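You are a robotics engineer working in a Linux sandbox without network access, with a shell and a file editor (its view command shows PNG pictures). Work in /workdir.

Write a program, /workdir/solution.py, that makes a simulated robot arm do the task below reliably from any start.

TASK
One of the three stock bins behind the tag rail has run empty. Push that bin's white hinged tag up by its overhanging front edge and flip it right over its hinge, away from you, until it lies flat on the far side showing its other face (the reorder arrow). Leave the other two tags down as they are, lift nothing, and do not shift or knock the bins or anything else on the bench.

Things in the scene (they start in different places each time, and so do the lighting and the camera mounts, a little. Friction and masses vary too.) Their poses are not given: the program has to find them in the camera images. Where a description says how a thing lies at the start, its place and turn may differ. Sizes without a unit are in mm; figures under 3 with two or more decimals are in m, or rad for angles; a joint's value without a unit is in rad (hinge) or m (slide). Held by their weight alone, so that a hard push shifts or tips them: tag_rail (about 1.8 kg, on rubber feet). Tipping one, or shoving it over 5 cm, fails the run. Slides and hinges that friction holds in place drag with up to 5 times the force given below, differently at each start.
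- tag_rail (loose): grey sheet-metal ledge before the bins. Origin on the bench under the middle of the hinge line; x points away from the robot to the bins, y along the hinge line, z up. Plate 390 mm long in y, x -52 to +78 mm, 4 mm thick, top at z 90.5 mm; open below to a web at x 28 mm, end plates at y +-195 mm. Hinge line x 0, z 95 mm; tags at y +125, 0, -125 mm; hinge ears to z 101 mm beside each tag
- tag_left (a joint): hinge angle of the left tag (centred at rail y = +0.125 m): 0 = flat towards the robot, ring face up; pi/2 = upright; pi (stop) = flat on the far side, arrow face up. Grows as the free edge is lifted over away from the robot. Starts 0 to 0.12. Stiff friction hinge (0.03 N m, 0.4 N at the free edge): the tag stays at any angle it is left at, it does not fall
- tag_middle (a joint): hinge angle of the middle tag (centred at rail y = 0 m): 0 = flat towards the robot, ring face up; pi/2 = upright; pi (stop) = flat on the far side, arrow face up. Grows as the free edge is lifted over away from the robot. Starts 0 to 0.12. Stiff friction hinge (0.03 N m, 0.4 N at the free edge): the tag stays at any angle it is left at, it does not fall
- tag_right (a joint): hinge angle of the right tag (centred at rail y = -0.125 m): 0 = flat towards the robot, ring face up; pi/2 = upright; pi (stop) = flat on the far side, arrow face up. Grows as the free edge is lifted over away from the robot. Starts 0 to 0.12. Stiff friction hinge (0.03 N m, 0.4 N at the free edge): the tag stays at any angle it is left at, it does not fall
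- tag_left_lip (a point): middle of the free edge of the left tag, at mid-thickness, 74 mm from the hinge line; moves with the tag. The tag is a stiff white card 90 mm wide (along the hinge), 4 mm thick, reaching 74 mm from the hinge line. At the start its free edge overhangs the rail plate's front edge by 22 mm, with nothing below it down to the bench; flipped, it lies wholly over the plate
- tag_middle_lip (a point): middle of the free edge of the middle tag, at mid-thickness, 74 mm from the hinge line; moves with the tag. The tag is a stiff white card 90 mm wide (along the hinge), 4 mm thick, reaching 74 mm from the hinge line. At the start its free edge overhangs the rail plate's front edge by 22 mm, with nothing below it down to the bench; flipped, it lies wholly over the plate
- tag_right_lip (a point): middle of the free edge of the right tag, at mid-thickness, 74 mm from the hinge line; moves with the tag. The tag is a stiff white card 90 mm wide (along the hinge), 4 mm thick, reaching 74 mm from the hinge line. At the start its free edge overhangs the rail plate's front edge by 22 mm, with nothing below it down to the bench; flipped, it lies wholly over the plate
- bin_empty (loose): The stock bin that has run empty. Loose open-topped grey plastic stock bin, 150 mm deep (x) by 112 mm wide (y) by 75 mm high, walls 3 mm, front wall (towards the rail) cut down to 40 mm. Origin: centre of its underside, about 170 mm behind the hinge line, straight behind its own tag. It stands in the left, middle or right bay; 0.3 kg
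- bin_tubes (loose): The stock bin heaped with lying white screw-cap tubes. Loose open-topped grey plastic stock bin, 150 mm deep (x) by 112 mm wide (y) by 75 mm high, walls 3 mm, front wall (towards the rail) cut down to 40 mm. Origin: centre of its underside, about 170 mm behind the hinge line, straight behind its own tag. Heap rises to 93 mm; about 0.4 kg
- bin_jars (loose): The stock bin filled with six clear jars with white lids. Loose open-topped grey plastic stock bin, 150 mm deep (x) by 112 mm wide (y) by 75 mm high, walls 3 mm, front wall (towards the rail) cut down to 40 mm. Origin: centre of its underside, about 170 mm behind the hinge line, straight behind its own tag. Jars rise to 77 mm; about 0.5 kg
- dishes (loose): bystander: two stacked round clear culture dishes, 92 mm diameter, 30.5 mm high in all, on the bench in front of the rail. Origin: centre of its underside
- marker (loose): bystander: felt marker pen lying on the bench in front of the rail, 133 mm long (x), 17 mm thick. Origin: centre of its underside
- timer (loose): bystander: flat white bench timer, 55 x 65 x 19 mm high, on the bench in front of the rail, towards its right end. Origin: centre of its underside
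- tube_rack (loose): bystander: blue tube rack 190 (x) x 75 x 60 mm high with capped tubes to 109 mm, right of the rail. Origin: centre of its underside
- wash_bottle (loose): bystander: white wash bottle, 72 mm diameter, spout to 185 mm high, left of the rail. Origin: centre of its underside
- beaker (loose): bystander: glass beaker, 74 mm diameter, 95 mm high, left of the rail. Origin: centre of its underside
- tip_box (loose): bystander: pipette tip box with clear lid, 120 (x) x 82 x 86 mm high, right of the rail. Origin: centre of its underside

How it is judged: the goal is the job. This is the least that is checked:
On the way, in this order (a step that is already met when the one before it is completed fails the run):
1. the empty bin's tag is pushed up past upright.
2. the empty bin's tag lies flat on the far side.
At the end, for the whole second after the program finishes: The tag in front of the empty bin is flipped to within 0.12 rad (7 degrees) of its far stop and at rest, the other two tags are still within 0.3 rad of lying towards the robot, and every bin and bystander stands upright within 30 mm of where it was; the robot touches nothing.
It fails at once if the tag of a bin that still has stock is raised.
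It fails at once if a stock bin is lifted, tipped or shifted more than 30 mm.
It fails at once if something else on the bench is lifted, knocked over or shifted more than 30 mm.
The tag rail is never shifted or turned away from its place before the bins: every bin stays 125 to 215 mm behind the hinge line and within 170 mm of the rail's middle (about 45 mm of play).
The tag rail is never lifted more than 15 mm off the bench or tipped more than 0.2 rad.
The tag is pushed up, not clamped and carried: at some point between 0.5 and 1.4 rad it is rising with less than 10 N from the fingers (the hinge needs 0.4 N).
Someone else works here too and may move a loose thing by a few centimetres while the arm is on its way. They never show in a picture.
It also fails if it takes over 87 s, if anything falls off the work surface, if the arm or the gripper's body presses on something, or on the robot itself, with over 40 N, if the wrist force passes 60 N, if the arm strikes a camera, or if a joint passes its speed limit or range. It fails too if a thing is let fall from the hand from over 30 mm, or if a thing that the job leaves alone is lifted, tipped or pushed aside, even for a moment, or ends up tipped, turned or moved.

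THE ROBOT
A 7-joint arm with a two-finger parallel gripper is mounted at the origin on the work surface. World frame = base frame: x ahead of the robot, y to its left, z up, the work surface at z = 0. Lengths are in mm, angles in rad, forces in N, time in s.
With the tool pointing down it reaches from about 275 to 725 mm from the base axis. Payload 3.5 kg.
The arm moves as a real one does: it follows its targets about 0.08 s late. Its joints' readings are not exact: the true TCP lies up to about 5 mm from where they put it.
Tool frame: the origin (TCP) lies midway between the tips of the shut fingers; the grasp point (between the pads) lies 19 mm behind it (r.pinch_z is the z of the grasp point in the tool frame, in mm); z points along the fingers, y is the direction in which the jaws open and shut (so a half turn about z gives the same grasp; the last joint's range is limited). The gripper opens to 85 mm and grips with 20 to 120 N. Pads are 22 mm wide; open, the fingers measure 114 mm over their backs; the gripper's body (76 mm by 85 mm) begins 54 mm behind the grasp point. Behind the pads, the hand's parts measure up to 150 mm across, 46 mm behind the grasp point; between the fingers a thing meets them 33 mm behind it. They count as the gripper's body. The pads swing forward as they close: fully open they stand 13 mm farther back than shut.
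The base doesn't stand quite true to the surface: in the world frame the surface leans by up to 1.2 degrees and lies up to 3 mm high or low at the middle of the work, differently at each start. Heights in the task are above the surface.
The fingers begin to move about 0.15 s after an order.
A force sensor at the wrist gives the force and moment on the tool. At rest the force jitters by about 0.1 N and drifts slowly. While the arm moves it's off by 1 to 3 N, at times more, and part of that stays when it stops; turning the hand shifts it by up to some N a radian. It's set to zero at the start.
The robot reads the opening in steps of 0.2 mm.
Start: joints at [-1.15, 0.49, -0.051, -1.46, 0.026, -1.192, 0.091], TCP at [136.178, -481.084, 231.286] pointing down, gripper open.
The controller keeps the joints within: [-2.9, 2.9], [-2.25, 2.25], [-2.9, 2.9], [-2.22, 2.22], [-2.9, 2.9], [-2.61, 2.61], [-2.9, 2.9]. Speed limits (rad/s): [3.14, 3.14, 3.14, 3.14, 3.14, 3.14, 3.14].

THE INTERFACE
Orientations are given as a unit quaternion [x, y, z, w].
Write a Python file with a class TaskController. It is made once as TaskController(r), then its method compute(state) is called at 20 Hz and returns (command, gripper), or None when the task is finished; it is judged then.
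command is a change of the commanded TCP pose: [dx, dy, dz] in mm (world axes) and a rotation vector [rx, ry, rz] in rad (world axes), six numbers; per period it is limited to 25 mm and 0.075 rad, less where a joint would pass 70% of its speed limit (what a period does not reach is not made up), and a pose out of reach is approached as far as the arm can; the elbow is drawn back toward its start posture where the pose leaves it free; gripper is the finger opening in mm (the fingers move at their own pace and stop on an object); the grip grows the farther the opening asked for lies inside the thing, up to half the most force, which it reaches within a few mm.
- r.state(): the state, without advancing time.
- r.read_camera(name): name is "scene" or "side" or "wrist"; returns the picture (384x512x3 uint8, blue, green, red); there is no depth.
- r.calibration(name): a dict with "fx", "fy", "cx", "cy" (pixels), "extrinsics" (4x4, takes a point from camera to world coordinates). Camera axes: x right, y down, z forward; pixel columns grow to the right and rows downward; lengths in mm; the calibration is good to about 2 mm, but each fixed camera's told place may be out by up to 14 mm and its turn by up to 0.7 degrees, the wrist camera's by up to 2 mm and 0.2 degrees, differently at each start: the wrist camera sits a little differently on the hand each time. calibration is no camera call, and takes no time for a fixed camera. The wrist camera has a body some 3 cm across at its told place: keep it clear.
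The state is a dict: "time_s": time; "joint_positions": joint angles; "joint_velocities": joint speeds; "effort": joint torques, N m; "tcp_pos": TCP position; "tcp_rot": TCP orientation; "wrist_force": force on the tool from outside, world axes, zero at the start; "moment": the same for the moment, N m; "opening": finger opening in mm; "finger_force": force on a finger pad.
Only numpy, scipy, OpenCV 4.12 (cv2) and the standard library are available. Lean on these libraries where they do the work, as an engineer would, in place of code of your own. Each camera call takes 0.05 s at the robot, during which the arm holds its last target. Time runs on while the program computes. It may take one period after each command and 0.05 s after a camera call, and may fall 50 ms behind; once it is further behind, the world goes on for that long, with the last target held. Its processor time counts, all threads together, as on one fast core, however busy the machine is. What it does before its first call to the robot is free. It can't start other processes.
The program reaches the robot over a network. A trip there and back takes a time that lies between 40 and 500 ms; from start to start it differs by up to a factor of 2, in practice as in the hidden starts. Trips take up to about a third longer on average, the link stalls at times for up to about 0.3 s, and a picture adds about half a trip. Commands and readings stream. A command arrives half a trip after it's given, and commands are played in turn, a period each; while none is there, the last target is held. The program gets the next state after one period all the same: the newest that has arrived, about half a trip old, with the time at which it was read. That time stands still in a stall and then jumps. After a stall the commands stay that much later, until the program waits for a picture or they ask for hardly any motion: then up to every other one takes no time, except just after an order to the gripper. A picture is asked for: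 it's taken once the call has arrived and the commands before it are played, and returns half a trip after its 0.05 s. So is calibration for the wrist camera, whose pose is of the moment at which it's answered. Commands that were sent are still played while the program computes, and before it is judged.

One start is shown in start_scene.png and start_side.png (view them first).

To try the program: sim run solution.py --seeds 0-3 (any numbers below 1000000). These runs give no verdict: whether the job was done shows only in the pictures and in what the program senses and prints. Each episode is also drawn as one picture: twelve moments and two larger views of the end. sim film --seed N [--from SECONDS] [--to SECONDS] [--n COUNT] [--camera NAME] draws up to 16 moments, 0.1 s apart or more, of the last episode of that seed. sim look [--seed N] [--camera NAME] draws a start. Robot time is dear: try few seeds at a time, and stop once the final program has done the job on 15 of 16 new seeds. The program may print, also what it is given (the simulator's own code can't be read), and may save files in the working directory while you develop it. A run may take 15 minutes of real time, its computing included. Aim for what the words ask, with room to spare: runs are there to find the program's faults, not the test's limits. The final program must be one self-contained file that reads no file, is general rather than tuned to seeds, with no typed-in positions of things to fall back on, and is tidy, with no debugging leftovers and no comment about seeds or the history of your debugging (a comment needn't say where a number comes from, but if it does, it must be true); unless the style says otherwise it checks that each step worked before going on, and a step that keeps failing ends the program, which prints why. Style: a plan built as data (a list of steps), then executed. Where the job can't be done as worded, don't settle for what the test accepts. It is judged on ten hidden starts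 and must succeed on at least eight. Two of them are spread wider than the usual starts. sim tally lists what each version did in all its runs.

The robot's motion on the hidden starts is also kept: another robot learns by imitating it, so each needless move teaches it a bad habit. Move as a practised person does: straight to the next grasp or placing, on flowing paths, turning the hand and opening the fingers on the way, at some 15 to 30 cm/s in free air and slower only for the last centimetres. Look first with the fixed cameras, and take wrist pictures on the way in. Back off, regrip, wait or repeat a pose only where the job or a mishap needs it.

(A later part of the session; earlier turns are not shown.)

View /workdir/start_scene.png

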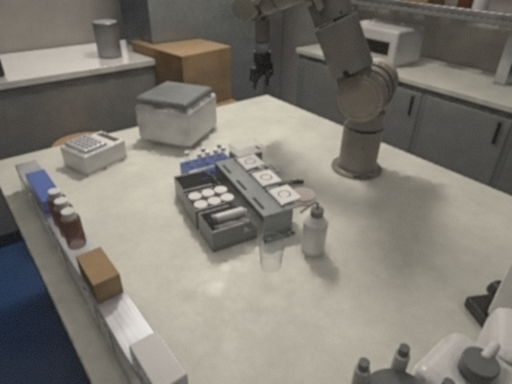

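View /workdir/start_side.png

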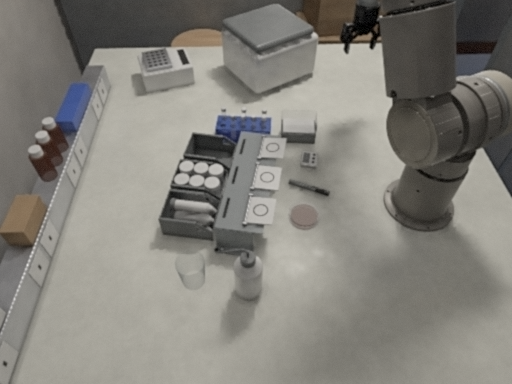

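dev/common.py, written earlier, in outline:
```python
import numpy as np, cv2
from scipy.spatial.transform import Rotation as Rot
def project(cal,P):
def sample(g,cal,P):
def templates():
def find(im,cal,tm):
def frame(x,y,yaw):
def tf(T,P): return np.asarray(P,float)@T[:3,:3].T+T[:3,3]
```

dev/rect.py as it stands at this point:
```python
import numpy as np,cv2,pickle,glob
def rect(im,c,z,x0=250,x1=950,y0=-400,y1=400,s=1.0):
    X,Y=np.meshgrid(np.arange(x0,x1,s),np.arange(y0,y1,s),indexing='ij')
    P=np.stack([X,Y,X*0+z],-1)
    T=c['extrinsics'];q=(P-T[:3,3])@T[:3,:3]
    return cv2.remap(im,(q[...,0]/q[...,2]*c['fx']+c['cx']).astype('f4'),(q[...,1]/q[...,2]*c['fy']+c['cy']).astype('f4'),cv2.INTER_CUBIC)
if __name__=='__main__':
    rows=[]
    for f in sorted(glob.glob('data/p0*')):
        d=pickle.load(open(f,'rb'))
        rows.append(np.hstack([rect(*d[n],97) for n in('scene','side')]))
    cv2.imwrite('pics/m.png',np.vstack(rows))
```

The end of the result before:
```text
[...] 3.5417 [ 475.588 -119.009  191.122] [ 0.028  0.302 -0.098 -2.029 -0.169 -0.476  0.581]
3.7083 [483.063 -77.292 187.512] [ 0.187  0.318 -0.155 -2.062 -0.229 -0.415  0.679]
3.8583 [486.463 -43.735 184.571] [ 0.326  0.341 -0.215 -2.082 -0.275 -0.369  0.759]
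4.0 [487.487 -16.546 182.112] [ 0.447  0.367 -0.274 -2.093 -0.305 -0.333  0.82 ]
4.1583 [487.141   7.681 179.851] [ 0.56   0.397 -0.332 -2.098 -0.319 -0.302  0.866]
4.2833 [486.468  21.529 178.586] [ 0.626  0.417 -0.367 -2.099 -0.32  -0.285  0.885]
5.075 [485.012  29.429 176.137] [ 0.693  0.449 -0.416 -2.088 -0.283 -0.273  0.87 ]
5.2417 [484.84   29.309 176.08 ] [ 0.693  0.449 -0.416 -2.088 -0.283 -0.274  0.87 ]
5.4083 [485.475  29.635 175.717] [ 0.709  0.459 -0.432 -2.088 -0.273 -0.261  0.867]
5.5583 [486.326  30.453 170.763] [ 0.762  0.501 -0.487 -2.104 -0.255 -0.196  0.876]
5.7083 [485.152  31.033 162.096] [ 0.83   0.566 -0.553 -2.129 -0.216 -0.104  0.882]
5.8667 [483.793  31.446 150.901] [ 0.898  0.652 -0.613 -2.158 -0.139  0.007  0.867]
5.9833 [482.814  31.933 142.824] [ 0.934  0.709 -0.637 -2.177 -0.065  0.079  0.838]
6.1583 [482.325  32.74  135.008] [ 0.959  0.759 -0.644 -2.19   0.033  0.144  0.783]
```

```bash
cd /workdir; cat > dev/ik.py <<'E'
import sys;sys.path.insert(0,'dev')
from common import *
import pickle,glob
np.set_printoptions(precision=3,suppress=True,linewidth=200)
Q0=np.array([-1.15, 0.49, -0.051, -1.46, 0.026, -1.192, 0.091]);LIM=np.array([2.9,2.25,2.9,2.22,2.9,2.61,2.9])
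SG=(1,1,1,-1,1,-1,1);OFF=np.array([[0,119.4,0],[0,0,416.69],[0,-99.33,0],[0,0,331.13],[0,-76.06,0],[0,0,361.09],[0,0,0]])
def fk(q,pts=False):
    R=np.eye(3);p=np.array([0,0,344.71]);ax=[];o=[]
    for i in range(7):
        c,s=np.cos(q[i]),np.sin(SG[i]*q[i])
        M=np.array([[c,-s,0],[s,c,0],[0,0,1]]) if i%2==0 else np.array([[c,0,s],[0,1,0],[-s,0,c]])
        ax.append(SG[i]*R[:,2 if i%2==0 else 1]);o.append(p);R=R@M;p=p+R@OFF[i]
    ax=np.array(ax);o=np.array(o)
    J=np.vstack([np.cross(ax,p-o).T/1000,ax.T])
    return p,R@np.diag([-1,-1,1.]),J
def step(q,p,R,k=.02,lam=.01,it=4,mask=np.ones(7)):
    q=q.copy();qs=q.copy()
    for i in range(it):
        pp,RR,J=fk(q);e=np.r_[(p-pp)/1000,cv2.Rodrigues(R@RR.T)[0].ravel()]
        Ji=J.T@np.linalg.inv(J@J.T+lam**2*np.eye(6))
        dq=Ji@e
        if i==0:dq=dq+(np.eye(7)-np.linalg.pinv(J)@J)@(k*mask*(Q0-q))
        q=np.clip(q+dq,-LIM,LIM)
    return q
if __name__=='__main__':
  for f in sorted(glob.glob('data/p1*')):
    d=pickle.load(open(f,'rb'));print(f,[w[3]['joint_positions'] for w in d['w']])
    for k,mask in((0,np.ones(7)),(.01,np.ones(7)),(.03,np.ones(7)),(.02,np.eye(7)[2]),(.1,np.eye(7)[2]),(.1,1-np.eye(7)[0])):
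        q=Q0;p,R,_=fk(q);out=[];z=0
        for st,o in d['log'][:-1]:
            p=p+o[0][:3];R=cv2.Rodrigues(o[0][3:])[0]@R;q=step(q,p,R,k,mask=mask)
            if not o[0].any():
                z+=1
                if z%3==0:out.append(q)
        print(k,mask,out)
E
python3 dev/ik.py
```

```text
data/p1_503832.pkl [array([ 0.656,  0.409, -0.478, -2.166, -0.224, -0.226,  0.772]), array([ 0.798,  0.638, -0.559, -2.219,  0.557,  0.149,  0.157])]
0 [1. 1. 1. 1. 1. 1. 1.] [array([ 0.58 ,  0.36 , -0.4  , -2.22 , -0.447, -0.209,  0.967]), array([ 0.863,  0.695, -0.606, -2.22 ,  0.225,  0.227,  0.549])]
0.01 [1. 1. 1. 1. 1. 1. 1.] [array([ 0.586,  0.364, -0.407, -2.22 , -0.431, -0.21 ,  0.953]), array([ 0.847,  0.68 , -0.59 , -2.22 ,  0.301,  0.208,  0.46 ])]
0.03 [1. 1. 1. 1. 1. 1. 1.] [array([ 0.6  ,  0.372, -0.42 , -2.214, -0.394, -0.212,  0.922]), array([ 0.825,  0.66 , -0.573, -2.22 ,  0.407,  0.183,  0.335])]
0.02 [0. 0. 1. 0. 0. 0. 0.] [array([ 0.578,  0.359, -0.398, -2.22 , -0.453, -0.209,  0.972]), array([ 0.861,  0.693, -0.604, -2.22 ,  0.233,  0.225,  0.54 ])]
0.1 [0. 0. 1. 0. 0. 0. 0.] [array([ 0.567,  0.353, -0.388, -2.22 , -0.479, -0.208,  0.994]), array([ 0.855,  0.687, -0.598, -2.22 ,  0.262,  0.218,  0.505])]
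0.1 [0. 1. 1. 1. 1. 1. 1.] [array([ 0.764,  0.517, -0.64 , -2.038,  0.227, -0.29 ,  0.361]), array([ 0.798,  0.638, -0.559, -2.22 ,  0.548,  0.152,  0.168])]
data/p1_543888.pkl [array([ 0.693,  0.449, -0.416, -2.088, -0.283, -0.273,  0.87 ]), array([ 0.962,  0.772, -0.636, -2.19 ,  0.14 ,  0.164,  0.694])]
0 [1. 1. 1. 1. 1. 1. 1.] [array([ 0.547,  0.366, -0.261, -2.188, -0.608, -0.263,  1.146]), array([ 1.008,  0.866, -0.735, -2.22 , -0.254,  0.302,  1.126])]
0.01 [1. 1. 1. 1. 1. 1. 1.] [array([ 0.563,  0.373, -0.278, -2.179, -0.579, -0.263,  1.122]), array([ 0.989,  0.821, -0.686, -2.22 , -0.105,  0.242,  0.963])]
0.03 [1. 1. 1. 1. 1. 1. 1.] [array([ 0.596,  0.39 , -0.311, -2.159, -0.517, -0.263,  1.07 ]), array([ 0.966,  0.777, -0.641, -2.201,  0.101,  0.176,  0.737])]
0.02 [0. 0. 1. 0. 0. 0. 0.] [array([ 0.555,  0.37 , -0.27 , -2.183, -0.592, -0.263,  1.133]), array([ 1.004,  0.856, -0.725, -2.22 , -0.226,  0.29 ,  1.094])]
0.1 [0. 0. 1. 0. 0. 0. 0.] [array([ 0.551,  0.368, -0.266, -2.185, -0.6  , -0.263,  1.139]), array([ 0.996,  0.836, -0.702, -2.22 , -0.16 ,  0.263,  1.023])]
0.1 [0. 1. 1. 1. 1. 1. 1.] [array([ 0.83 ,  0.58 , -0.622, -1.94 ,  0.215, -0.338,  0.427]), array([ 0.924,  0.732, -0.617, -2.104,  0.531,  0.069,  0.26 ])]
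data/p1_556080.pkl [array([ 0.171,  0.227,  0.01 , -2.159,  0.176, -0.319, -0.288]), array([-0.105,  0.308,  0.048, -2.211,  1.323, -0.204, -1.638])]
0 [1. 1. 1. 1. 1. 1. 1.] [array([ 0.048,  0.183,  0.155, -2.22 ,  0.08 , -0.295, -0.19 ]), array([-0.232,  0.292,  0.153, -2.22 ,  1.444, -0.193, -1.796])]
0.01 [1. 1. 1. 1. 1. 1. 1.] [array([ 0.044,  0.182,  0.159, -2.22 ,  0.077, -0.294, -0.187]), array([-0.235,  0.291,  0.157, -2.22 ,  1.443, -0.191, -1.795])]
0.03 [1. 1. 1. 1. 1. 1. 1.] [array([ 0.037,  0.179,  0.168, -2.22 ,  0.072, -0.293, -0.181]), array([-0.239,  0.29 ,  0.162, -2.22 ,  1.442, -0.19 , -1.794])]
0.02 [0. 0. 1. 0. 0. 0. 0.] [array([ 0.053,  0.185,  0.148, -2.22 ,  0.083, -0.296, -0.194]), array([-0.222,  0.295,  0.14 , -2.22 ,  1.445, -0.196, -1.797])]
0.1 [0. 0. 1. 0. 0. 0. 0.] [array([ 0.136,  0.214,  0.051, -2.178,  0.147, -0.312, -0.26 ]), array([-0.187,  0.306,  0.096, -2.22 ,  1.451, -0.21 , -1.802])]
0.1 [0. 1. 1. 1. 1. 1. 1.] [array([ 0.214,  0.244, -0.044, -2.134,  0.219, -0.329, -0.33 ]), array([-0.157,  0.316,  0.058, -2.22 ,  1.455, -0.222, -1.806])]
```

```bash
cd /workdir; mkdir -p looks; time (for s in $(seq 100 159); do f=$(sim look --seed $s --camera side | awk '{print $2}'); mv $f looks/side_$s.png; done)
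cat > dev/t4.py <<'E'
import sys;sys.path.insert(0,'dev')
from common import *
from rect import rect
import pickle,glob
np.set_printoptions(precision=2,suppress=True,linewidth=200)
tm=templates()
d=pickle.load(open(sorted(glob.glob('data/p0*'))[0],'rb'));im0,c=d['side']
base=rect(im0,c,20,-90,110,-80,110,2)
tiles=[]
for f in sorted(glob.glob('looks/side*')):
    im=cv2.imread(f);b=find(im,c,tm)
    s=cv2.matchTemplate(rect(im,c,20,-190,210,-180,210,2),base,cv2.TM_CCOEFF_NORMED);i,j=np.unravel_index(s.argmax(),s.shape)
    x,y=b[1]-(2*i-100),b[2]-(2*j-100)
    print(f,'%.2f base %.2f r %.0f az %.0f yaw %.0f'%(b[0],s.max(),np.hypot(x,y),np.degrees(np.arctan2(y,x)),np.degrees(b[3])),fill(im,c,frame(*b[1:])))
    tiles.append(im[60:340,100:400])
cv2.imwrite('pics/m.png',np.vstack([np.hstack(tiles[i:i+6]) for i in range(0,30,6)]))
E
python3 dev/t4.py
```

View /workdir/pics/m.png

```text
looks/side_100.png 0.77 base 0.92 r 539 az -8 yaw -18 [0.51 0.91 1.03]
looks/side_101.png 0.81 base 0.47 r 598 az -5 yaw 3 [0.86 1.03 0.28]
looks/side_102.png 0.75 base 0.64 r 589 az 4 yaw -6 [0.54 1.07 0.85]
looks/side_103.png 0.77 base 0.82 r 526 az 0 yaw 15 [0.96 0.47 1.29]
looks/side_104.png 0.85 base 0.52 r 585 az -3 yaw -15 [0.32 1.01 0.91]
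looks/side_105.png 0.86 base 0.72 r 588 az 20 yaw 0 [1.02 0.97 0.53]
looks/side_106.png 0.86 base 0.82 r 533 az -10 yaw -6 [0.53 1.01 1.03]
looks/side_107.png 0.73 base 0.76 r 507 az 8 yaw 9 [0.89 0.54 1.19]
looks/side_108.png 0.86 base 0.60 r 538 az -5 yaw -9 [0.95 0.37 1.06]
looks/side_109.png 0.76 base 0.50 r 516 az 15 yaw -6 [0.97 0.44 1.22]
looks/side_110.png 0.70 base 0.62 r 584 az -5 yaw -3 [0.4 1.  0.8]
looks/side_111.png 0.78 base 0.46 r 535 az -13 yaw 6 [0.99 1.31 0.23]
looks/side_112.png 0.87 base 0.55 r 537 az 6 yaw -21 [0.51 1.04 1.04]
looks/side_113.png 0.78 base 0.69 r 535 az -20 yaw 0 [1.03 0.78 0.27]
looks/side_114.png 0.89 base 0.72 r 562 az -11 yaw 9 [0.56 1.06 1.06]
looks/side_115.png 0.89 base 0.63 r 508 az -0 yaw 12 [0.93 1.06 0.41]
looks/side_116.png 0.89 base 0.89 r 526 az 22 yaw 18 [0.94 0.98 0.51]
looks/side_117.png 0.84 base 0.59 r 583 az -11 yaw -6 [0.85 0.41 1.07]
looks/side_118.png 0.85 base 0.86 r 574 az 7 yaw -12 [0.98 0.96 0.5 ]
looks/side_119.png 0.77 base 0.53 r 572 az 15 yaw -15 [0.85 0.32 1.17]
looks/side_120.png 0.81 base 0.48 r 545 az -8 yaw 6 [0.45 1.18 1.08]
looks/side_121.png 0.86 base 0.65 r 524 az 0 yaw 3 [0.98 1.05 0.46]
looks/side_122.png 0.82 base 0.66 r 502 az -12 yaw -15 [0.98 1.03 0.41]
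looks/side_123.png 0.86 base 0.63 r 561 az -12 yaw -12 [1.03 0.48 1.05]
looks/side_124.png 0.79 base 0.64 r 559 az -4 yaw 9 [0.96 0.76 0.29]
looks/side_125.png 0.89 base 0.80 r 575 az 8 yaw -15 [0.95 1.   0.47]
looks/side_126.png 0.87 base 0.57 r 511 az 15 yaw 18 [0.64 0.87 1.07]
looks/side_127.png 0.90 base 0.55 r 544 az -11 yaw 15 [0.37 1.04 0.95]
looks/side_128.png 0.84 base 0.49 r 525 az 3 yaw -3 [1.03 0.3  0.89]
looks/side_129.png 0.89 base 0.46 r 533 az -8 yaw 12 [0.9  0.35 0.89]
looks/side_130.png 0.84 base 0.84 r 528 az -8 yaw -3 [0.55 1.06 1.03]
looks/side_131.png 0.74 base 0.51 r 604 az -2 yaw -15 [0.94 0.32 0.88]
looks/side_132.png 0.82 base 0.75 r 529 az 3 yaw 18 [0.54 1.05 1.02]
looks/side_133.png 0.88 base 0.85 r 553 az 3 yaw 3 [0.47 1.05 1.03]
looks/side_134.png 0.63 base 0.61 r 613 az -10 yaw 12 [1.   0.29 0.71]
looks/side_135.png 0.90 base 0.87 r 552 az -5 yaw 18 [1.02 1.06 0.53]
looks/side_136.png 0.72 base 0.84 r 496 az -5 yaw -6 [0.53 1.1  1.32]
looks/side_137.png 0.84 base 0.55 r 652 az -17 yaw 6 [0.92 1.03 0.41]
looks/side_138.png 0.88 base 0.74 r 546 az 7 yaw 18 [0.6  1.   1.06]
looks/side_139.png 0.83 base 0.63 r 551 az -3 yaw -18 [1.04 1.03 0.45]
looks/side_140.png 0.86 base 0.60 r 531 az 18 yaw -9 [0.96 0.47 1.02]
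looks/side_141.png 0.89 base 0.89 r 564 az 16 yaw -12 [0.95 0.98 0.48]
looks/side_142.png 0.90 base 0.88 r 561 az -14 yaw 15 [1.02 0.52 1.03]
looks/side_143.png 0.67 base 0.61 r 487 az 4 yaw 3 [0.98 0.67 0.29]
looks/side_144.png 0.86 base 0.71 r 563 az -17 yaw -18 [0.96 1.13 0.39]
looks/side_145.png 0.84 base 0.86 r 545 az -4 yaw -12 [0.54 0.98 1.01]
looks/side_146.png 0.88 base 0.64 r 564 az -1 yaw -9 [1.04 1.03 0.52]
looks/side_147.png 0.66 base 0.63 r 590 az 2 yaw 0 [1.06 0.74 0.42]
looks/side_148.png 0.86 base 0.59 r 610 az 1 yaw 3 [1.08 0.83 0.41]
looks/side_149.png 0.78 base 0.60 r 558 az -5 yaw 9 [1.09 0.53 0.84]
looks/side_150.png 0.82 base 0.77 r 567 az 22 yaw -6 [0.89 0.97 0.55]
looks/side_151.png 0.88 base 0.75 r 558 az -18 yaw 9 [0.53 1.06 1.12]
looks/side_152.png 0.87 base 0.57 r 590 az -13 yaw 0 [0.91 1.02 0.26]
looks/side_153.png 0.78 base 0.48 r 572 az -6 yaw 12 [1.01 1.13 0.4 ]
looks/side_154.png 0.84 base 0.49 r 561 az -6 yaw -15 [1.02 0.86 0.37]
looks/side_155.png 0.89 base 0.59 r 517 az 6 yaw 6 [0.39 0.87 1.04]
looks/side_156.png 0.67 base 0.59 r 549 az -26 yaw -21 [0.26 1.04 0.87]
looks/side_157.png 0.90 base 0.82 r 557 az 19 yaw -15 [0.95 0.5  1.01]
looks/side_158.png 0.87 base 0.86 r 537 az 4 yaw 0 [1.   0.52 1.03]
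looks/side_159.png 0.89 base 0.58 r 606 az -1 yaw -9 [0.47 1.06 0.87]

real	2m29.106s
user	0m1.916s
sys	0m0.596s
```

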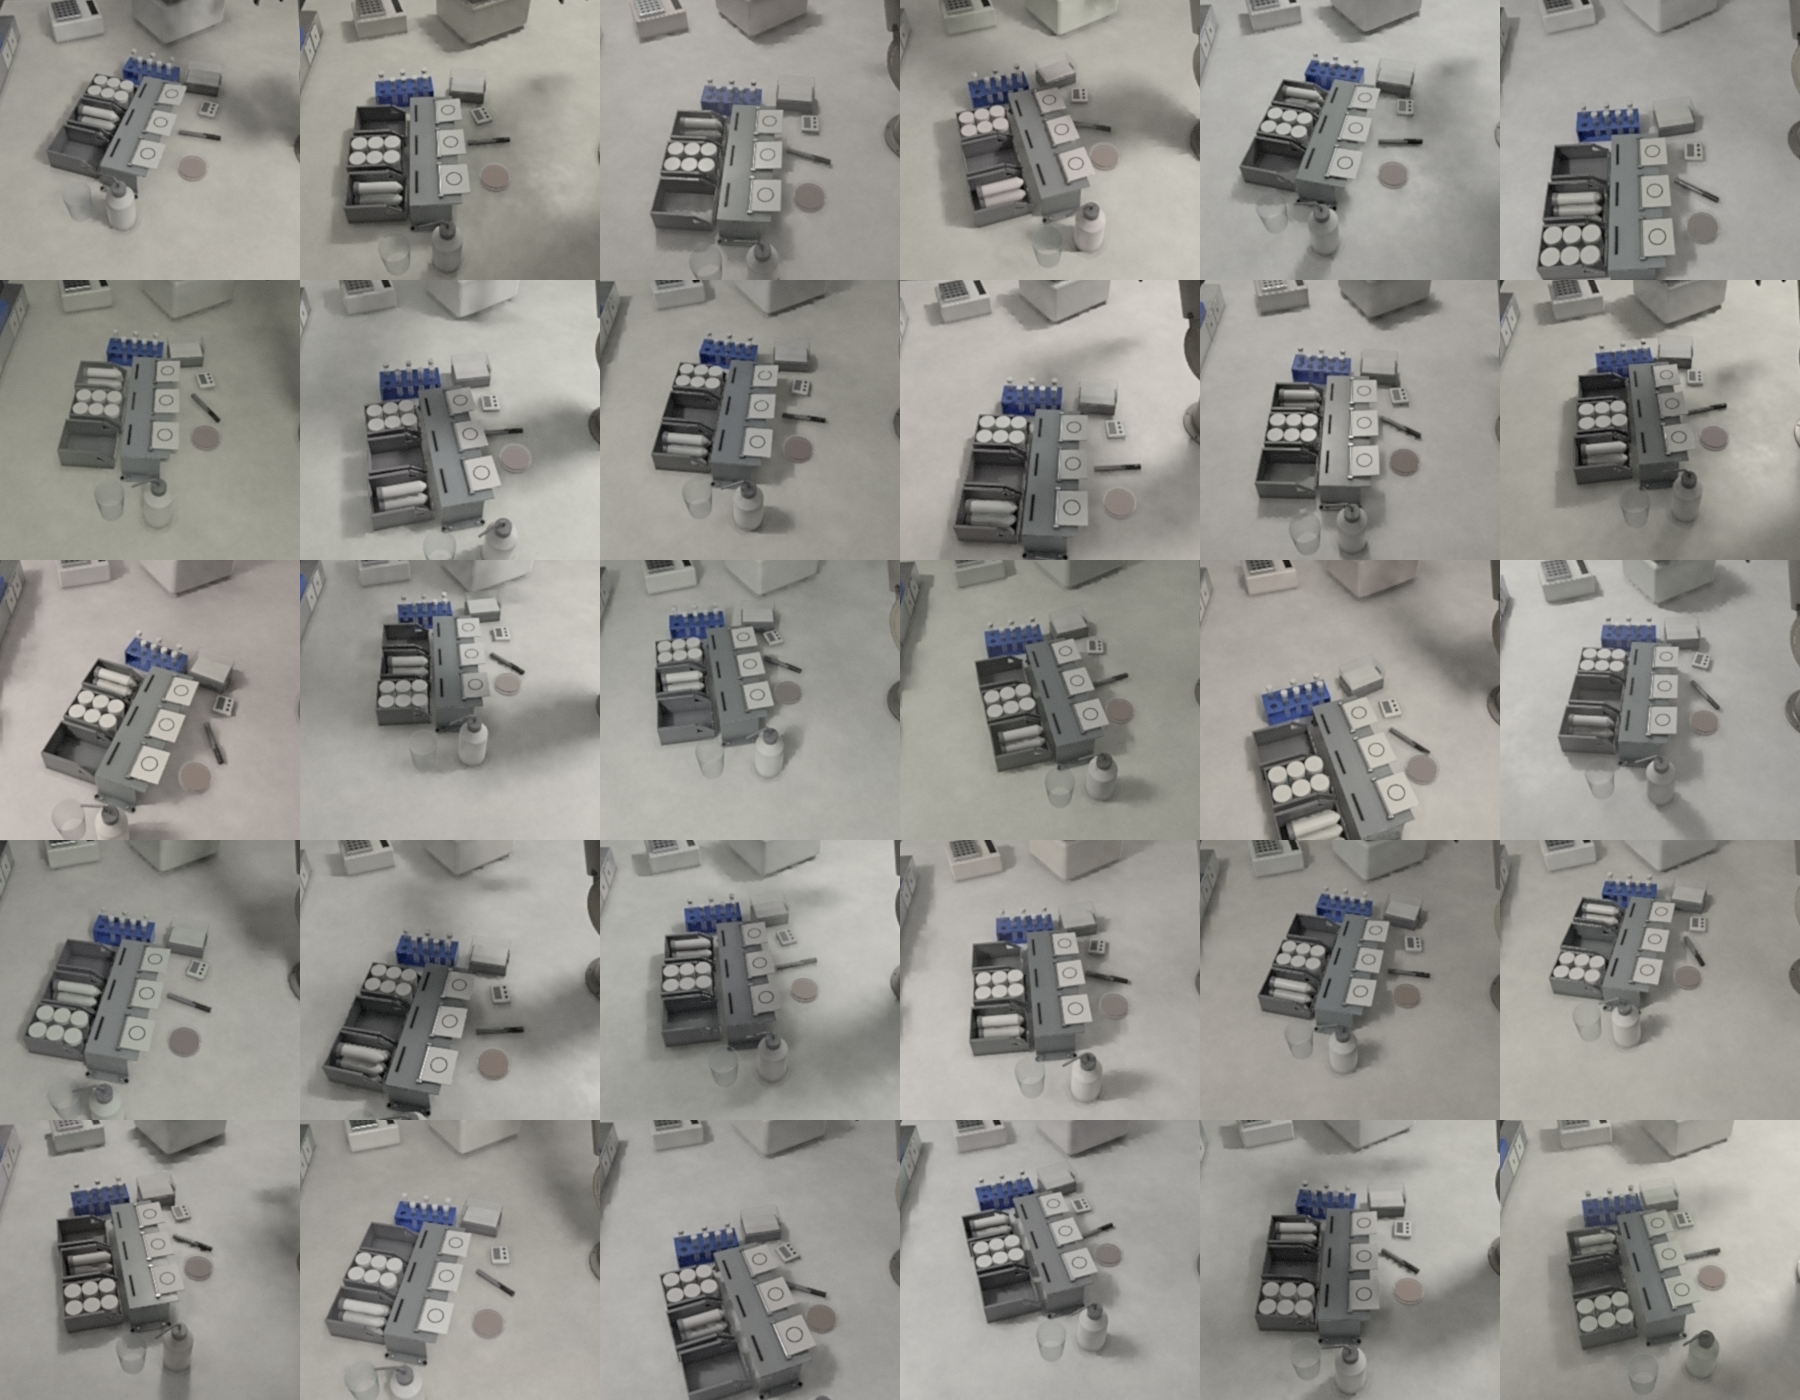

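```bash
cd /workdir; cat > dev/reach.py <<'E'
import sys;sys.path.insert(0,'dev')
from ik import *
from multiprocessing import Pool
M=1-np.eye(7)[0]
def ori(yaw,a,b):
    # b>0: top of the hand leans to the rail's +y
    return Rot.from_euler('ZYX',[yaw,-np.radians(a),np.pi-np.radians(b)])
def sim(args):
    X,Y,a,b,yaw=args
    Z=Rot.from_euler('z',yaw);q=Q0;p,R,_=fk(q);R=Rot.from_matrix(R)
    cyl=lambda p:np.array([np.hypot(*p[:2]),np.arctan2(p[1],p[0]),p[2]])
    vm=0;err=0;ql=[]
    for tgt,n in((Z.apply([X-35,Y,125]),45),(Z.apply([X-35,Y,125]),4),(Z.apply([X-2,Y,62]),16)):
        Rt=ori(yaw,a,b);rv=(Rt*R.inv()).as_rotvec();c0,c1=cyl(p),cyl(tgt)
        for i in range(1,n+1):
            u=i/n;u=u*u*(3-2*u);c=c0+(c1-c0)*u;pp=np.array([c[0]*np.cos(c[1]),c[0]*np.sin(c[1]),c[2]])
            q2=step(q,pp,(Rot.from_rotvec(rv*u)*R).as_matrix(),.04,it=3,mask=M)
            if n==16: vm=max(vm,abs(q2-q).max()*20)
            q=q2
        p,R=tgt,Rt
    return q,vm,np.linalg.norm(fk(q)[0]-p)
if __name__=='__main__':
  bs=(-35,-25,-15,0,15,25,35)
  with Pool(4) as P:
   for a in (22,30):
    print('a',a,bs)
    for X,Y in((380,-200),(400,-100),(400,0),(400,100),(380,200),(335,200),(335,-200),(335,400),(335,-400),(450,-150),(450,0),(450,150),(500,0)):
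        o=P.map(sim,[(X,Y,a,b,0 if abs(Y)<300 else -np.sign(Y)*.3) for b in bs])
        print('%4d %4d'%(X,Y),' | '.join('%5.2f %5.2f %5.2f %5.2f v%.1f%s'%(q[2],q[3],q[4],q[5],v,'!' if e>1 or q[3]<-2.21 else ' ') for q,v,e in o))
E
OMP_NUM_THREADS=1 python3 dev/reach.py
```

```text
a 22 (-35, -25, -15, 0, 15, 25, 35)
 380 -200  0.52 -1.82  0.41 -0.95 v0.3  |  0.43 -1.95  0.49 -0.76 v0.3  |  0.36 -2.08  0.56 -0.54 v0.3  |  0.22 -2.22  0.60 -0.18 v0.4! | -0.20 -2.22  0.48  0.15 v0.5! | -0.47 -2.22  0.54  0.25 v0.4! | -0.65 -2.19  0.58  0.22 v0.3 
 400 -100  0.45 -1.98  0.62 -0.79 v0.3  |  0.36 -2.09  0.71 -0.61 v0.3  |  0.31 -2.19  0.76 -0.40 v0.4  |  0.05 -2.22  0.74 -0.09 v0.5! | -0.44 -2.22  0.47  0.11 v0.4! | -0.64 -2.18  0.43  0.07 v0.3  | -0.75 -2.10  0.35 -0.05 v0.3 
 400    0  0.37 -2.12  0.88 -0.66 v0.4  |  0.25 -2.19  1.01 -0.52 v0.4  |  0.11 -2.22  1.09 -0.35 v0.5! | -0.13 -2.22  0.68 -0.00 v0.7! | -0.58 -2.19  0.37 -0.00 v0.4  | -0.70 -2.11  0.25 -0.13 v0.3  | -0.74 -2.01  0.11 -0.30 v0.4 
 400  100  0.17 -2.17  1.24 -0.64 v0.4  |  0.04 -2.20  1.35 -0.50 v0.6  |  0.05 -2.22  1.32 -0.24 v1.0! | -0.34 -2.22  0.42  0.01 v0.6! | -0.62 -2.08  0.17 -0.17 v0.4  | -0.66 -1.97  0.05 -0.36 v0.4  | -0.65 -1.85 -0.06 -0.57 v0.4 
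 380  200 -0.17 -2.18  1.64 -0.76 v0.5  | -0.22 -2.19  1.70 -0.53 v1.0  |  0.25 -2.22  0.94  0.06 v1.1! | -0.47 -2.12  0.29 -0.08 v0.4  | -0.60 -1.94  0.07 -0.37 v0.4  | -0.58 -1.80 -0.05 -0.60 v0.4  | -0.53 -1.66 -0.14 -0.84 v0.4 
 335  200 -0.47 -2.22  1.77 -1.00 v0.6! | -0.55 -2.22  1.86 -0.77 v1.0! |  0.37 -2.22  1.03  0.10 v2.1! | -0.52 -2.19  0.42 -0.06 v0.5  | -0.61 -2.02  0.08 -0.36 v0.4  | -0.58 -1.88 -0.03 -0.60 v0.4  | -0.53 -1.73 -0.10 -0.84 v0.4 
 335 -200  0.50 -1.89  0.41 -0.95 v0.3  |  0.41 -2.02  0.51 -0.76 v0.3  |  0.33 -2.14  0.61 -0.55 v0.4  |  0.10 -2.22  0.88 -0.26 v0.4! | -0.05 -2.22  0.71  0.18 v0.9! | -0.34 -2.22  0.72  0.34 v0.7! | -0.54 -2.22  0.85  0.33 v0.5!
 335  400 -0.57 -2.04  2.11 -0.76 v0.6  |  0.09 -2.20  0.49  0.23 v0.7  | -0.38 -1.94  0.47 -0.07 v0.4  | -0.55 -1.71  0.19 -0.43 v0.3  | -0.47 -1.47 -0.05 -0.82 v0.3  | -0.38 -1.28 -0.14 -1.10 v0.3  | -0.29 -1.05 -0.22 -1.39 v0.3 
 335 -400  0.70 -1.29  0.06 -1.38 v0.2  |  0.61 -1.51  0.12 -1.12 v0.2  |  0.53 -1.70  0.17 -0.86 v0.3  |  0.44 -1.97  0.21 -0.45 v0.3  |  0.19 -2.20 -0.00  0.04 v0.4  | -0.17 -2.22  0.05  0.32 v0.4! | -0.37 -2.22  0.26  0.53 v0.4!
 450 -150  0.52 -1.79  0.47 -0.88 v0.3  |  0.44 -1.91  0.53 -0.68 v0.3  |  0.37 -2.03  0.54 -0.47 v0.3  |  0.18 -2.20  0.25 -0.10 v0.4  | -0.40 -2.16  0.13  0.10 v0.3  | -0.62 -2.09  0.23  0.09 v0.3  | -0.76 -2.01  0.28 -0.01 v0.3 
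 450    0  0.43 -2.02  0.81 -0.66 v0.4  |  0.36 -2.10  0.86 -0.48 v0.4  |  0.33 -2.19  0.78 -0.26 v0.4  | -0.13 -2.21  0.28 -0.00 v0.3! | -0.56 -2.09  0.18 -0.05 v0.3  | -0.69 -1.99  0.14 -0.18 v0.3  | -0.74 -1.89  0.05 -0.34 v0.4 
 450  150  0.31 -2.10  1.23 -0.51 v0.4  |  0.31 -2.15  1.20 -0.30 v0.6  |  0.27 -2.22  0.62 -0.03 v0.4! | -0.37 -2.06  0.22 -0.08 v0.3  | -0.59 -1.89  0.07 -0.32 v0.4  | -0.61 -1.77 -0.05 -0.51 v0.4  | -0.58 -1.64 -0.16 -0.73 v0.3 
 500    0  0.48 -1.91  0.71 -0.66 v0.3  |  0.41 -2.00  0.72 -0.47 v0.4  |  0.35 -2.09  0.56 -0.26 v0.4  | -0.12 -2.09  0.14 -0.07 v0.4  | -0.54 -1.95  0.11 -0.13 v0.3  | -0.67 -1.86  0.07 -0.24 v0.3  | -0.72 -1.77 -0.03 -0.40 v0.3 
a 30 (-35, -25, -15, 0, 15, 25, 35)
 380 -200  0.56 -1.88  0.49 -0.90 v0.3  |  0.48 -2.01  0.63 -0.71 v0.3  |  0.41 -2.13  0.81 -0.51 v0.4  |  0.14 -2.22  1.37 -0.31 v0.8! | -0.11 -2.22  0.22  0.44 v0.8! | -0.30 -2.22  0.53  0.56 v0.5! | -0.48 -2.22  0.78  0.50 v0.4!
 400 -100  0.49 -2.05  0.74 -0.74 v0.3  |  0.39 -2.15  0.93 -0.58 v0.4  |  0.20 -2.21  1.20 -0.47 v0.4  | -0.38 -2.21  1.82 -0.49 v1.5  | -0.23 -2.22  0.61  0.39 v0.8! | -0.52 -2.22  0.76  0.31 v0.5! | -0.74 -2.14  0.64  0.09 v0.2 
 400    0  0.32 -2.17  1.09 -0.67 v0.4  |  0.04 -2.20  1.36 -0.64 v0.5  | -0.27 -2.22  1.66 -0.63 v0.8! |  0.06 -2.22  0.47  0.29 v1.5! | -0.51 -2.22  0.73  0.21 v0.6! | -0.72 -2.15  0.54  0.01 v0.3  | -0.80 -2.04  0.36 -0.20 v0.3 
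 400  100 -0.07 -2.18  1.52 -0.82 v0.4  | -0.36 -2.21  1.76 -0.82 v0.6! | -0.60 -2.22  1.96 -0.74 v1.0! | -0.22 -2.22  0.70  0.27 v0.9! | -0.69 -2.12  0.45 -0.02 v0.4  | -0.76 -2.00  0.29 -0.25 v0.3  | -0.76 -1.87  0.12 -0.47 v0.4 
 380  200 -0.50 -2.22  1.91 -1.10 v0.5! | -0.70 -2.22  2.07 -0.99 v0.7! | -0.03 -2.22  0.27  0.42 v1.1! | -0.54 -2.17  0.52  0.10 v0.5  | -0.73 -1.96  0.29 -0.26 v0.3  | -0.72 -1.83  0.10 -0.50 v0.4  | -0.65 -1.68 -0.05 -0.75 v0.4 
 335  200 -0.72 -2.22  1.98 -1.39 v0.6! | -0.90 -2.22  2.15 -1.25 v0.8! | -0.20 -2.22  0.33  0.44 v1.2! | -0.56 -2.22  0.67  0.10 v0.6! | -0.73 -2.03  0.30 -0.27 v0.4  | -0.70 -1.90  0.11 -0.51 v0.4  | -0.64 -1.75 -0.02 -0.76 v0.4 
 335 -200  0.54 -1.94  0.49 -0.91 v0.3  |  0.45 -2.07  0.64 -0.73 v0.3  |  0.37 -2.19  0.84 -0.54 v0.4  | -0.09 -2.22  1.46 -0.47 v0.8! | -0.92 -2.22  2.16 -0.93 v1.1! | -0.36 -2.22  0.47  0.62 v0.9! | -0.42 -2.22  0.75  0.62 v0.6!
 335  400 -0.83 -2.10  2.38 -1.01 v0.6  | -0.04 -2.22  0.51  0.44 v0.6! | -0.49 -1.97  0.60  0.07 v0.4  | -0.71 -1.73  0.31 -0.34 v0.3  | -0.61 -1.50 -0.00 -0.74 v0.3  | -0.50 -1.31 -0.13 -1.03 v0.3  | -0.39 -1.09 -0.22 -1.32 v0.3 
 335 -400  0.74 -1.35  0.11 -1.32 v0.2  |  0.67 -1.56  0.19 -1.06 v0.2  |  0.60 -1.75  0.29 -0.80 v0.3  |  0.57 -2.03  0.43 -0.39 v0.4  |  0.67 -2.22  0.66  0.08 v0.5! | -0.19 -2.22 -0.20  0.62 v0.6! | -0.34 -2.22  0.12  0.83 v0.5!
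 450 -150  0.56 -1.87  0.58 -0.80 v0.3  |  0.49 -1.99  0.71 -0.61 v0.3  |  0.44 -2.11  0.85 -0.40 v0.4  |  0.52 -2.22  1.16 -0.01 v0.7! | -0.21 -2.22  0.42  0.34 v0.4! | -0.53 -2.17  0.48  0.32 v0.3  | -0.73 -2.07  0.50  0.17 v0.3 
 450    0  0.43 -2.09  1.01 -0.62 v0.4  |  0.28 -2.15  1.24 -0.50 v0.4  |  0.05 -2.17  1.51 -0.41 v0.8  |  0.11 -2.22  0.56  0.25 v0.8! | -0.56 -2.16  0.45  0.17 v0.4  | -0.74 -2.05  0.40 -0.02 v0.3  | -0.82 -1.93  0.29 -0.23 v0.3 
 450  150  0.01 -2.11  1.60 -0.72 v0.5  | -0.22 -2.12  1.79 -0.64 v0.7  | -0.42 -2.09  1.92 -0.49 v2.1  | -0.42 -2.14  0.40  0.15 v0.4  | -0.71 -1.93  0.31 -0.16 v0.3  | -0.75 -1.81  0.15 -0.38 v0.3  | -0.72 -1.67 -0.03 -0.62 v0.3 
 500    0  0.51 -1.99  0.91 -0.59 v0.4  |  0.44 -2.08  1.06 -0.41 v0.4  |  0.50 -2.18  1.14 -0.15 v0.5  | -0.05 -2.22  0.30  0.20 v0.3! | -0.58 -2.03  0.34  0.09 v0.3  | -0.75 -1.92  0.32 -0.07 v0.3  | -0.83 -1.81  0.21 -0.26 v0.3
```

```bash
cd /workdir; cat > dev/t5.py <<'E'
import sys;sys.path.insert(0,'dev')
from common import *
import pickle,glob
d=pickle.load(open(sorted(glob.glob('data/p1*'))[2],'rb'))
im=d['w'][1][0]
d2=pickle.load(open(sorted(glob.glob('data/p1*'))[1],'rb'))
cv2.imwrite('pics/m.png',np.hstack([cv2.resize(i[30:330,170:350],None,fx=4.5,fy=4.5,interpolation=cv2.INTER_CUBIC) for i in (im,(np.clip(d2['w'][1][0]/255.,0,1)**.55*255).astype('u1'))]))
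E
python3 dev/t5.py
```

View /workdir/pics/m.png

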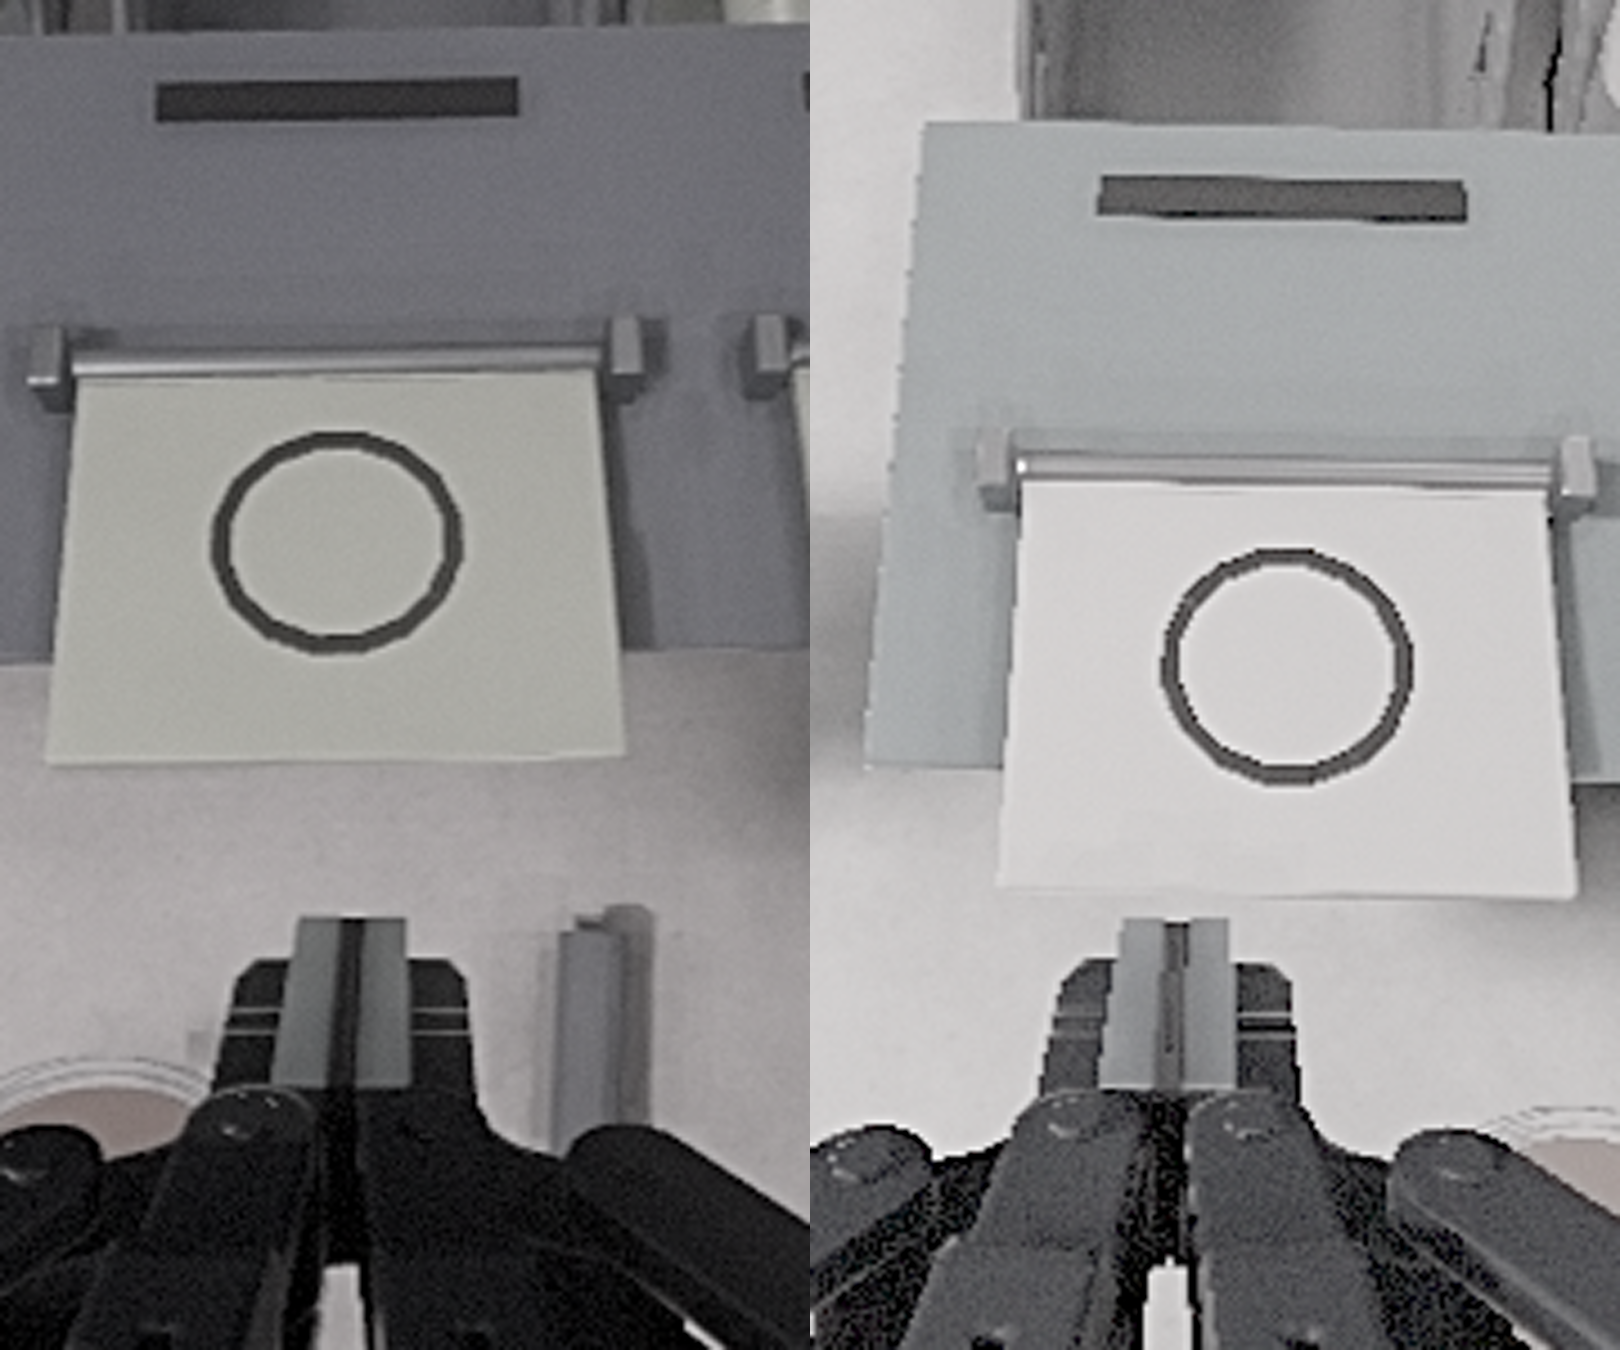

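```bash
cd /workdir; cat > dev/dims.py <<'E'
import sys;sys.path.insert(0,'dev')
from common import *
import pickle,glob
from scipy.optimize import least_squares
np.set_printoptions(precision=3,suppress=True,linewidth=200)
def line(a,b,n,nv):
    P=np.linspace(a,b,n);return P,P+np.array(nv,float)
def model(p,g,camy):
    rc,ri,ro,s0,s1,sw,pb,pf=g
    A=[];B=[];lab=[]
    for k,ty in enumerate(TAG_Y):
        t=np.arange(32)*2*np.pi/32+.05;e=np.c_[np.cos(t),np.sin(t),0*t];c=np.array([-rc,0,2.2])
        parts=[(c+ri*e,c+(ri-1)*e),(c+ro*e,c+(ro+1)*e)]
        for sg in(1,-1):
            z=-2 if sg*(camy-ty)>45 else 2
            parts.append(line([-14,45*sg,z],[-44,45*sg,z],8,[0,-sg,0]))
        R=Rot.from_euler('y',p[6+k])
        for i,(a,b) in enumerate(parts):A.append(R.apply(a)+[0,ty,95]);B.append(R.apply(b)+[0,ty,95]);lab+=[i]*len(a)
        for i,(a,b) in enumerate([line([s0,ty-26,90.5],[s0,ty+26,90.5],10,[-1,0,0]),line([s1,ty-26,93],[s1,ty+26,93],10,[1,0,0]),
             line([(s0+s1)/2-1,ty+sw,92],[(s0+s1)/2+1,ty+sw,92],2,[0,1,0]),line([(s0+s1)/2-1,ty-sw,92],[(s0+s1)/2+1,ty-sw,92],2,[0,-1,0]),
             line([pb,ty-50,90.5],[pb,ty+50,90.5],12,[-1,0,0])]):A.append(a);B.append(b);lab+=[4+i]*len(a)
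        a,b=line([-74,-40,2],[-74,40,2],12,[1,0,0]);A.append(R.apply(a)+[0,ty,95]);B.append(R.apply(b)+[0,ty,95]);lab+=[9]*len(a)
    for y in(62.5,-62.5,182,-182):
        a,b=line([pf,y-8,86.5],[pf,y+8,86.5],4,[-1,0,0]);A.append(a);B.append(b);lab+=[10]*4
    R=Rot.from_euler('ZYX',p[3:6])
    return R.apply(np.vstack(A)-[0,0,95])+p[:3],R.apply(np.vstack(B)-[0,0,95])+p[:3],np.array(lab)
def search(G,cal,A,B,rng,lab):
    a,b=project(cal,A),project(cal,B);n=(b-a);n/=np.linalg.norm(n,axis=1)[:,None]
    s=np.arange(-rng,rng+.01,.25);uv=(a[:,None]+s[:,None]*n[:,None]).astype('f4')
    f=lambda u:cv2.remap(G,u.astype('f4'),None,cv2.INTER_CUBIC)
    gr=f(uv+.5*n[:,None])-f(uv-.5*n[:,None]);gr[lab>=8]=abs(gr[lab>=8])
    i=gr.argmax(1).clip(1,len(s)-2);r=np.arange(len(a));l,m,h=gr[r,i-1],gr[r,i],gr[r,i+1]
    off=s[i]+.25*np.clip(.5*(l-h)/(l-2*m+h-1e-9),-1,1)
    ok=(m>5)&(a[:,0]>8)&(a[:,0]<504)&(a[:,1]>8)
    return a+off[:,None]*n,n,ok
g0=np.array([38,18,21,58,65,31,78,-52.])
V=[]
for f in sorted(glob.glob('data/p1*')):
    d=pickle.load(open(f,'rb'))
    for w in d['w']:
        G=cv2.GaussianBlur(cv2.cvtColor(w[0],cv2.COLOR_BGR2GRAY).astype('f4'),(0,0),.7);cal=w[1];T=d['T']
        yaw=np.arctan2(T[1,0],T[0,0]);camy=(np.linalg.inv(T)@cal['extrinsics'])[1,3]
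        best=None
        for dx in range(-40,41,2):
          for dy in range(-40,41,2):
            for dyaw in (-.02,.02):
                if dx==-40 and dy==-40: pass
        p=np.r_[T[0,3],T[1,3],95,yaw,0,0,.05,.05,.05]
        A,B,lab=model(p,g0,camy);m=lab<6;A,B=A[m],B[m]
        sc=[((sample(G,cal,(2*B-A+[dx,dy,0])[None])-sample(G,cal,(2*A-B+[dx,dy,0])[None])).sum(),dx,dy) for dx in range(-40,41) for dy in range(-40,41)]
        _,dx,dy=max(sc);p[:2]+=dx,dy
        V.append([G,cal,camy,p]);print(dx,dy)
g=g0.copy()
for it,rng in enumerate((6,4,3,2,2,1.5)):
    obs=[]
    for G,cal,camy,p in V:
        A,B,lab=model(p,g,camy);obs.append(search(G,cal,A,B,rng,lab))
    def res(x,sep=False):
        o=[]
        for i,((G,cal,camy,p),(uv,n,ok)) in enumerate(zip(V,obs)):
            A,B,lab=model(x[8+9*i:17+9*i],np.r_[x[:6],78,-52],camy);r=((project(cal,A)-uv)*n).sum(1)
            o.append([np.median(r[ok&(lab==l)]) for l in range(11)] if sep else r[ok])
        return np.array(o) if sep else np.concatenate(o)
    x=least_squares(res,np.r_[g,np.concatenate([v[3] for v in V])],loss='cauchy',f_scale=.5,x_scale='jac',max_nfev=20).x
    g=np.r_[x[:6],78,-52]
    for i,v in enumerate(V):v[3]=x[8+9*i:17+9*i]
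print(g);print(np.array([v[3] for v in V]));print(res(x,True),np.median(abs(res(x))))
E
python3 dev/dims.py
```

```text
14 -7
12 -6
-12 -18
-13 -16
8 7
8 9
[ 36.15   17.485  20.662  56.487  63.317  35.124  78.    -52.   ]
[[ 514.824 -173.741   96.797   -0.322    0.018    0.01     0.074   -0.013    0.12 ]
 [ 513.395 -173.164   96.572   -0.32     0.017    0.015    0.072   -0.005  212.916]
 [ 529.602 -130.388   92.28    -0.273   -0.002    0.008    0.062    0.066 -137.49 ]
 [ 528.8   -128.959   91.904   -0.273    0.008    0.018    0.035    0.05    97.269]
 [ 562.554   86.553   95.146    0.326    0.02     0.003    0.041    0.08     0.019]
 [ 561.669   88.287   96.059    0.329    0.027   -0.001    0.022    0.054    0.001]]
[[ 0.059  0.04  -0.866 -0.28  -0.323 -0.143  0.027  0.172 -0.176  0.316  0.147]
 [-0.012  0.005 -0.54  -0.366 -0.254 -0.067  0.218 -0.123 -0.069  0.77  -0.247]
 [ 0.041 -0.002 -0.241 -0.371 -0.433 -0.335  0.308  0.377 -0.409 -0.063  0.254]
 [ 0.05  -0.048 -0.331 -0.486 -0.252 -0.3    0.077 -0.47  -0.044 -0.06   0.02 ]
 [ 0.039  0.004 -0.247 -0.581 -0.379 -0.169 -0.127 -0.351 -0.282  0.54  -0.039]
 [-0.128 -0.02  -0.169 -0.976 -0.245  0.002 -0.335 -0.067  0.027  0.382  0.04 ]] 0.22861827630549514
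```

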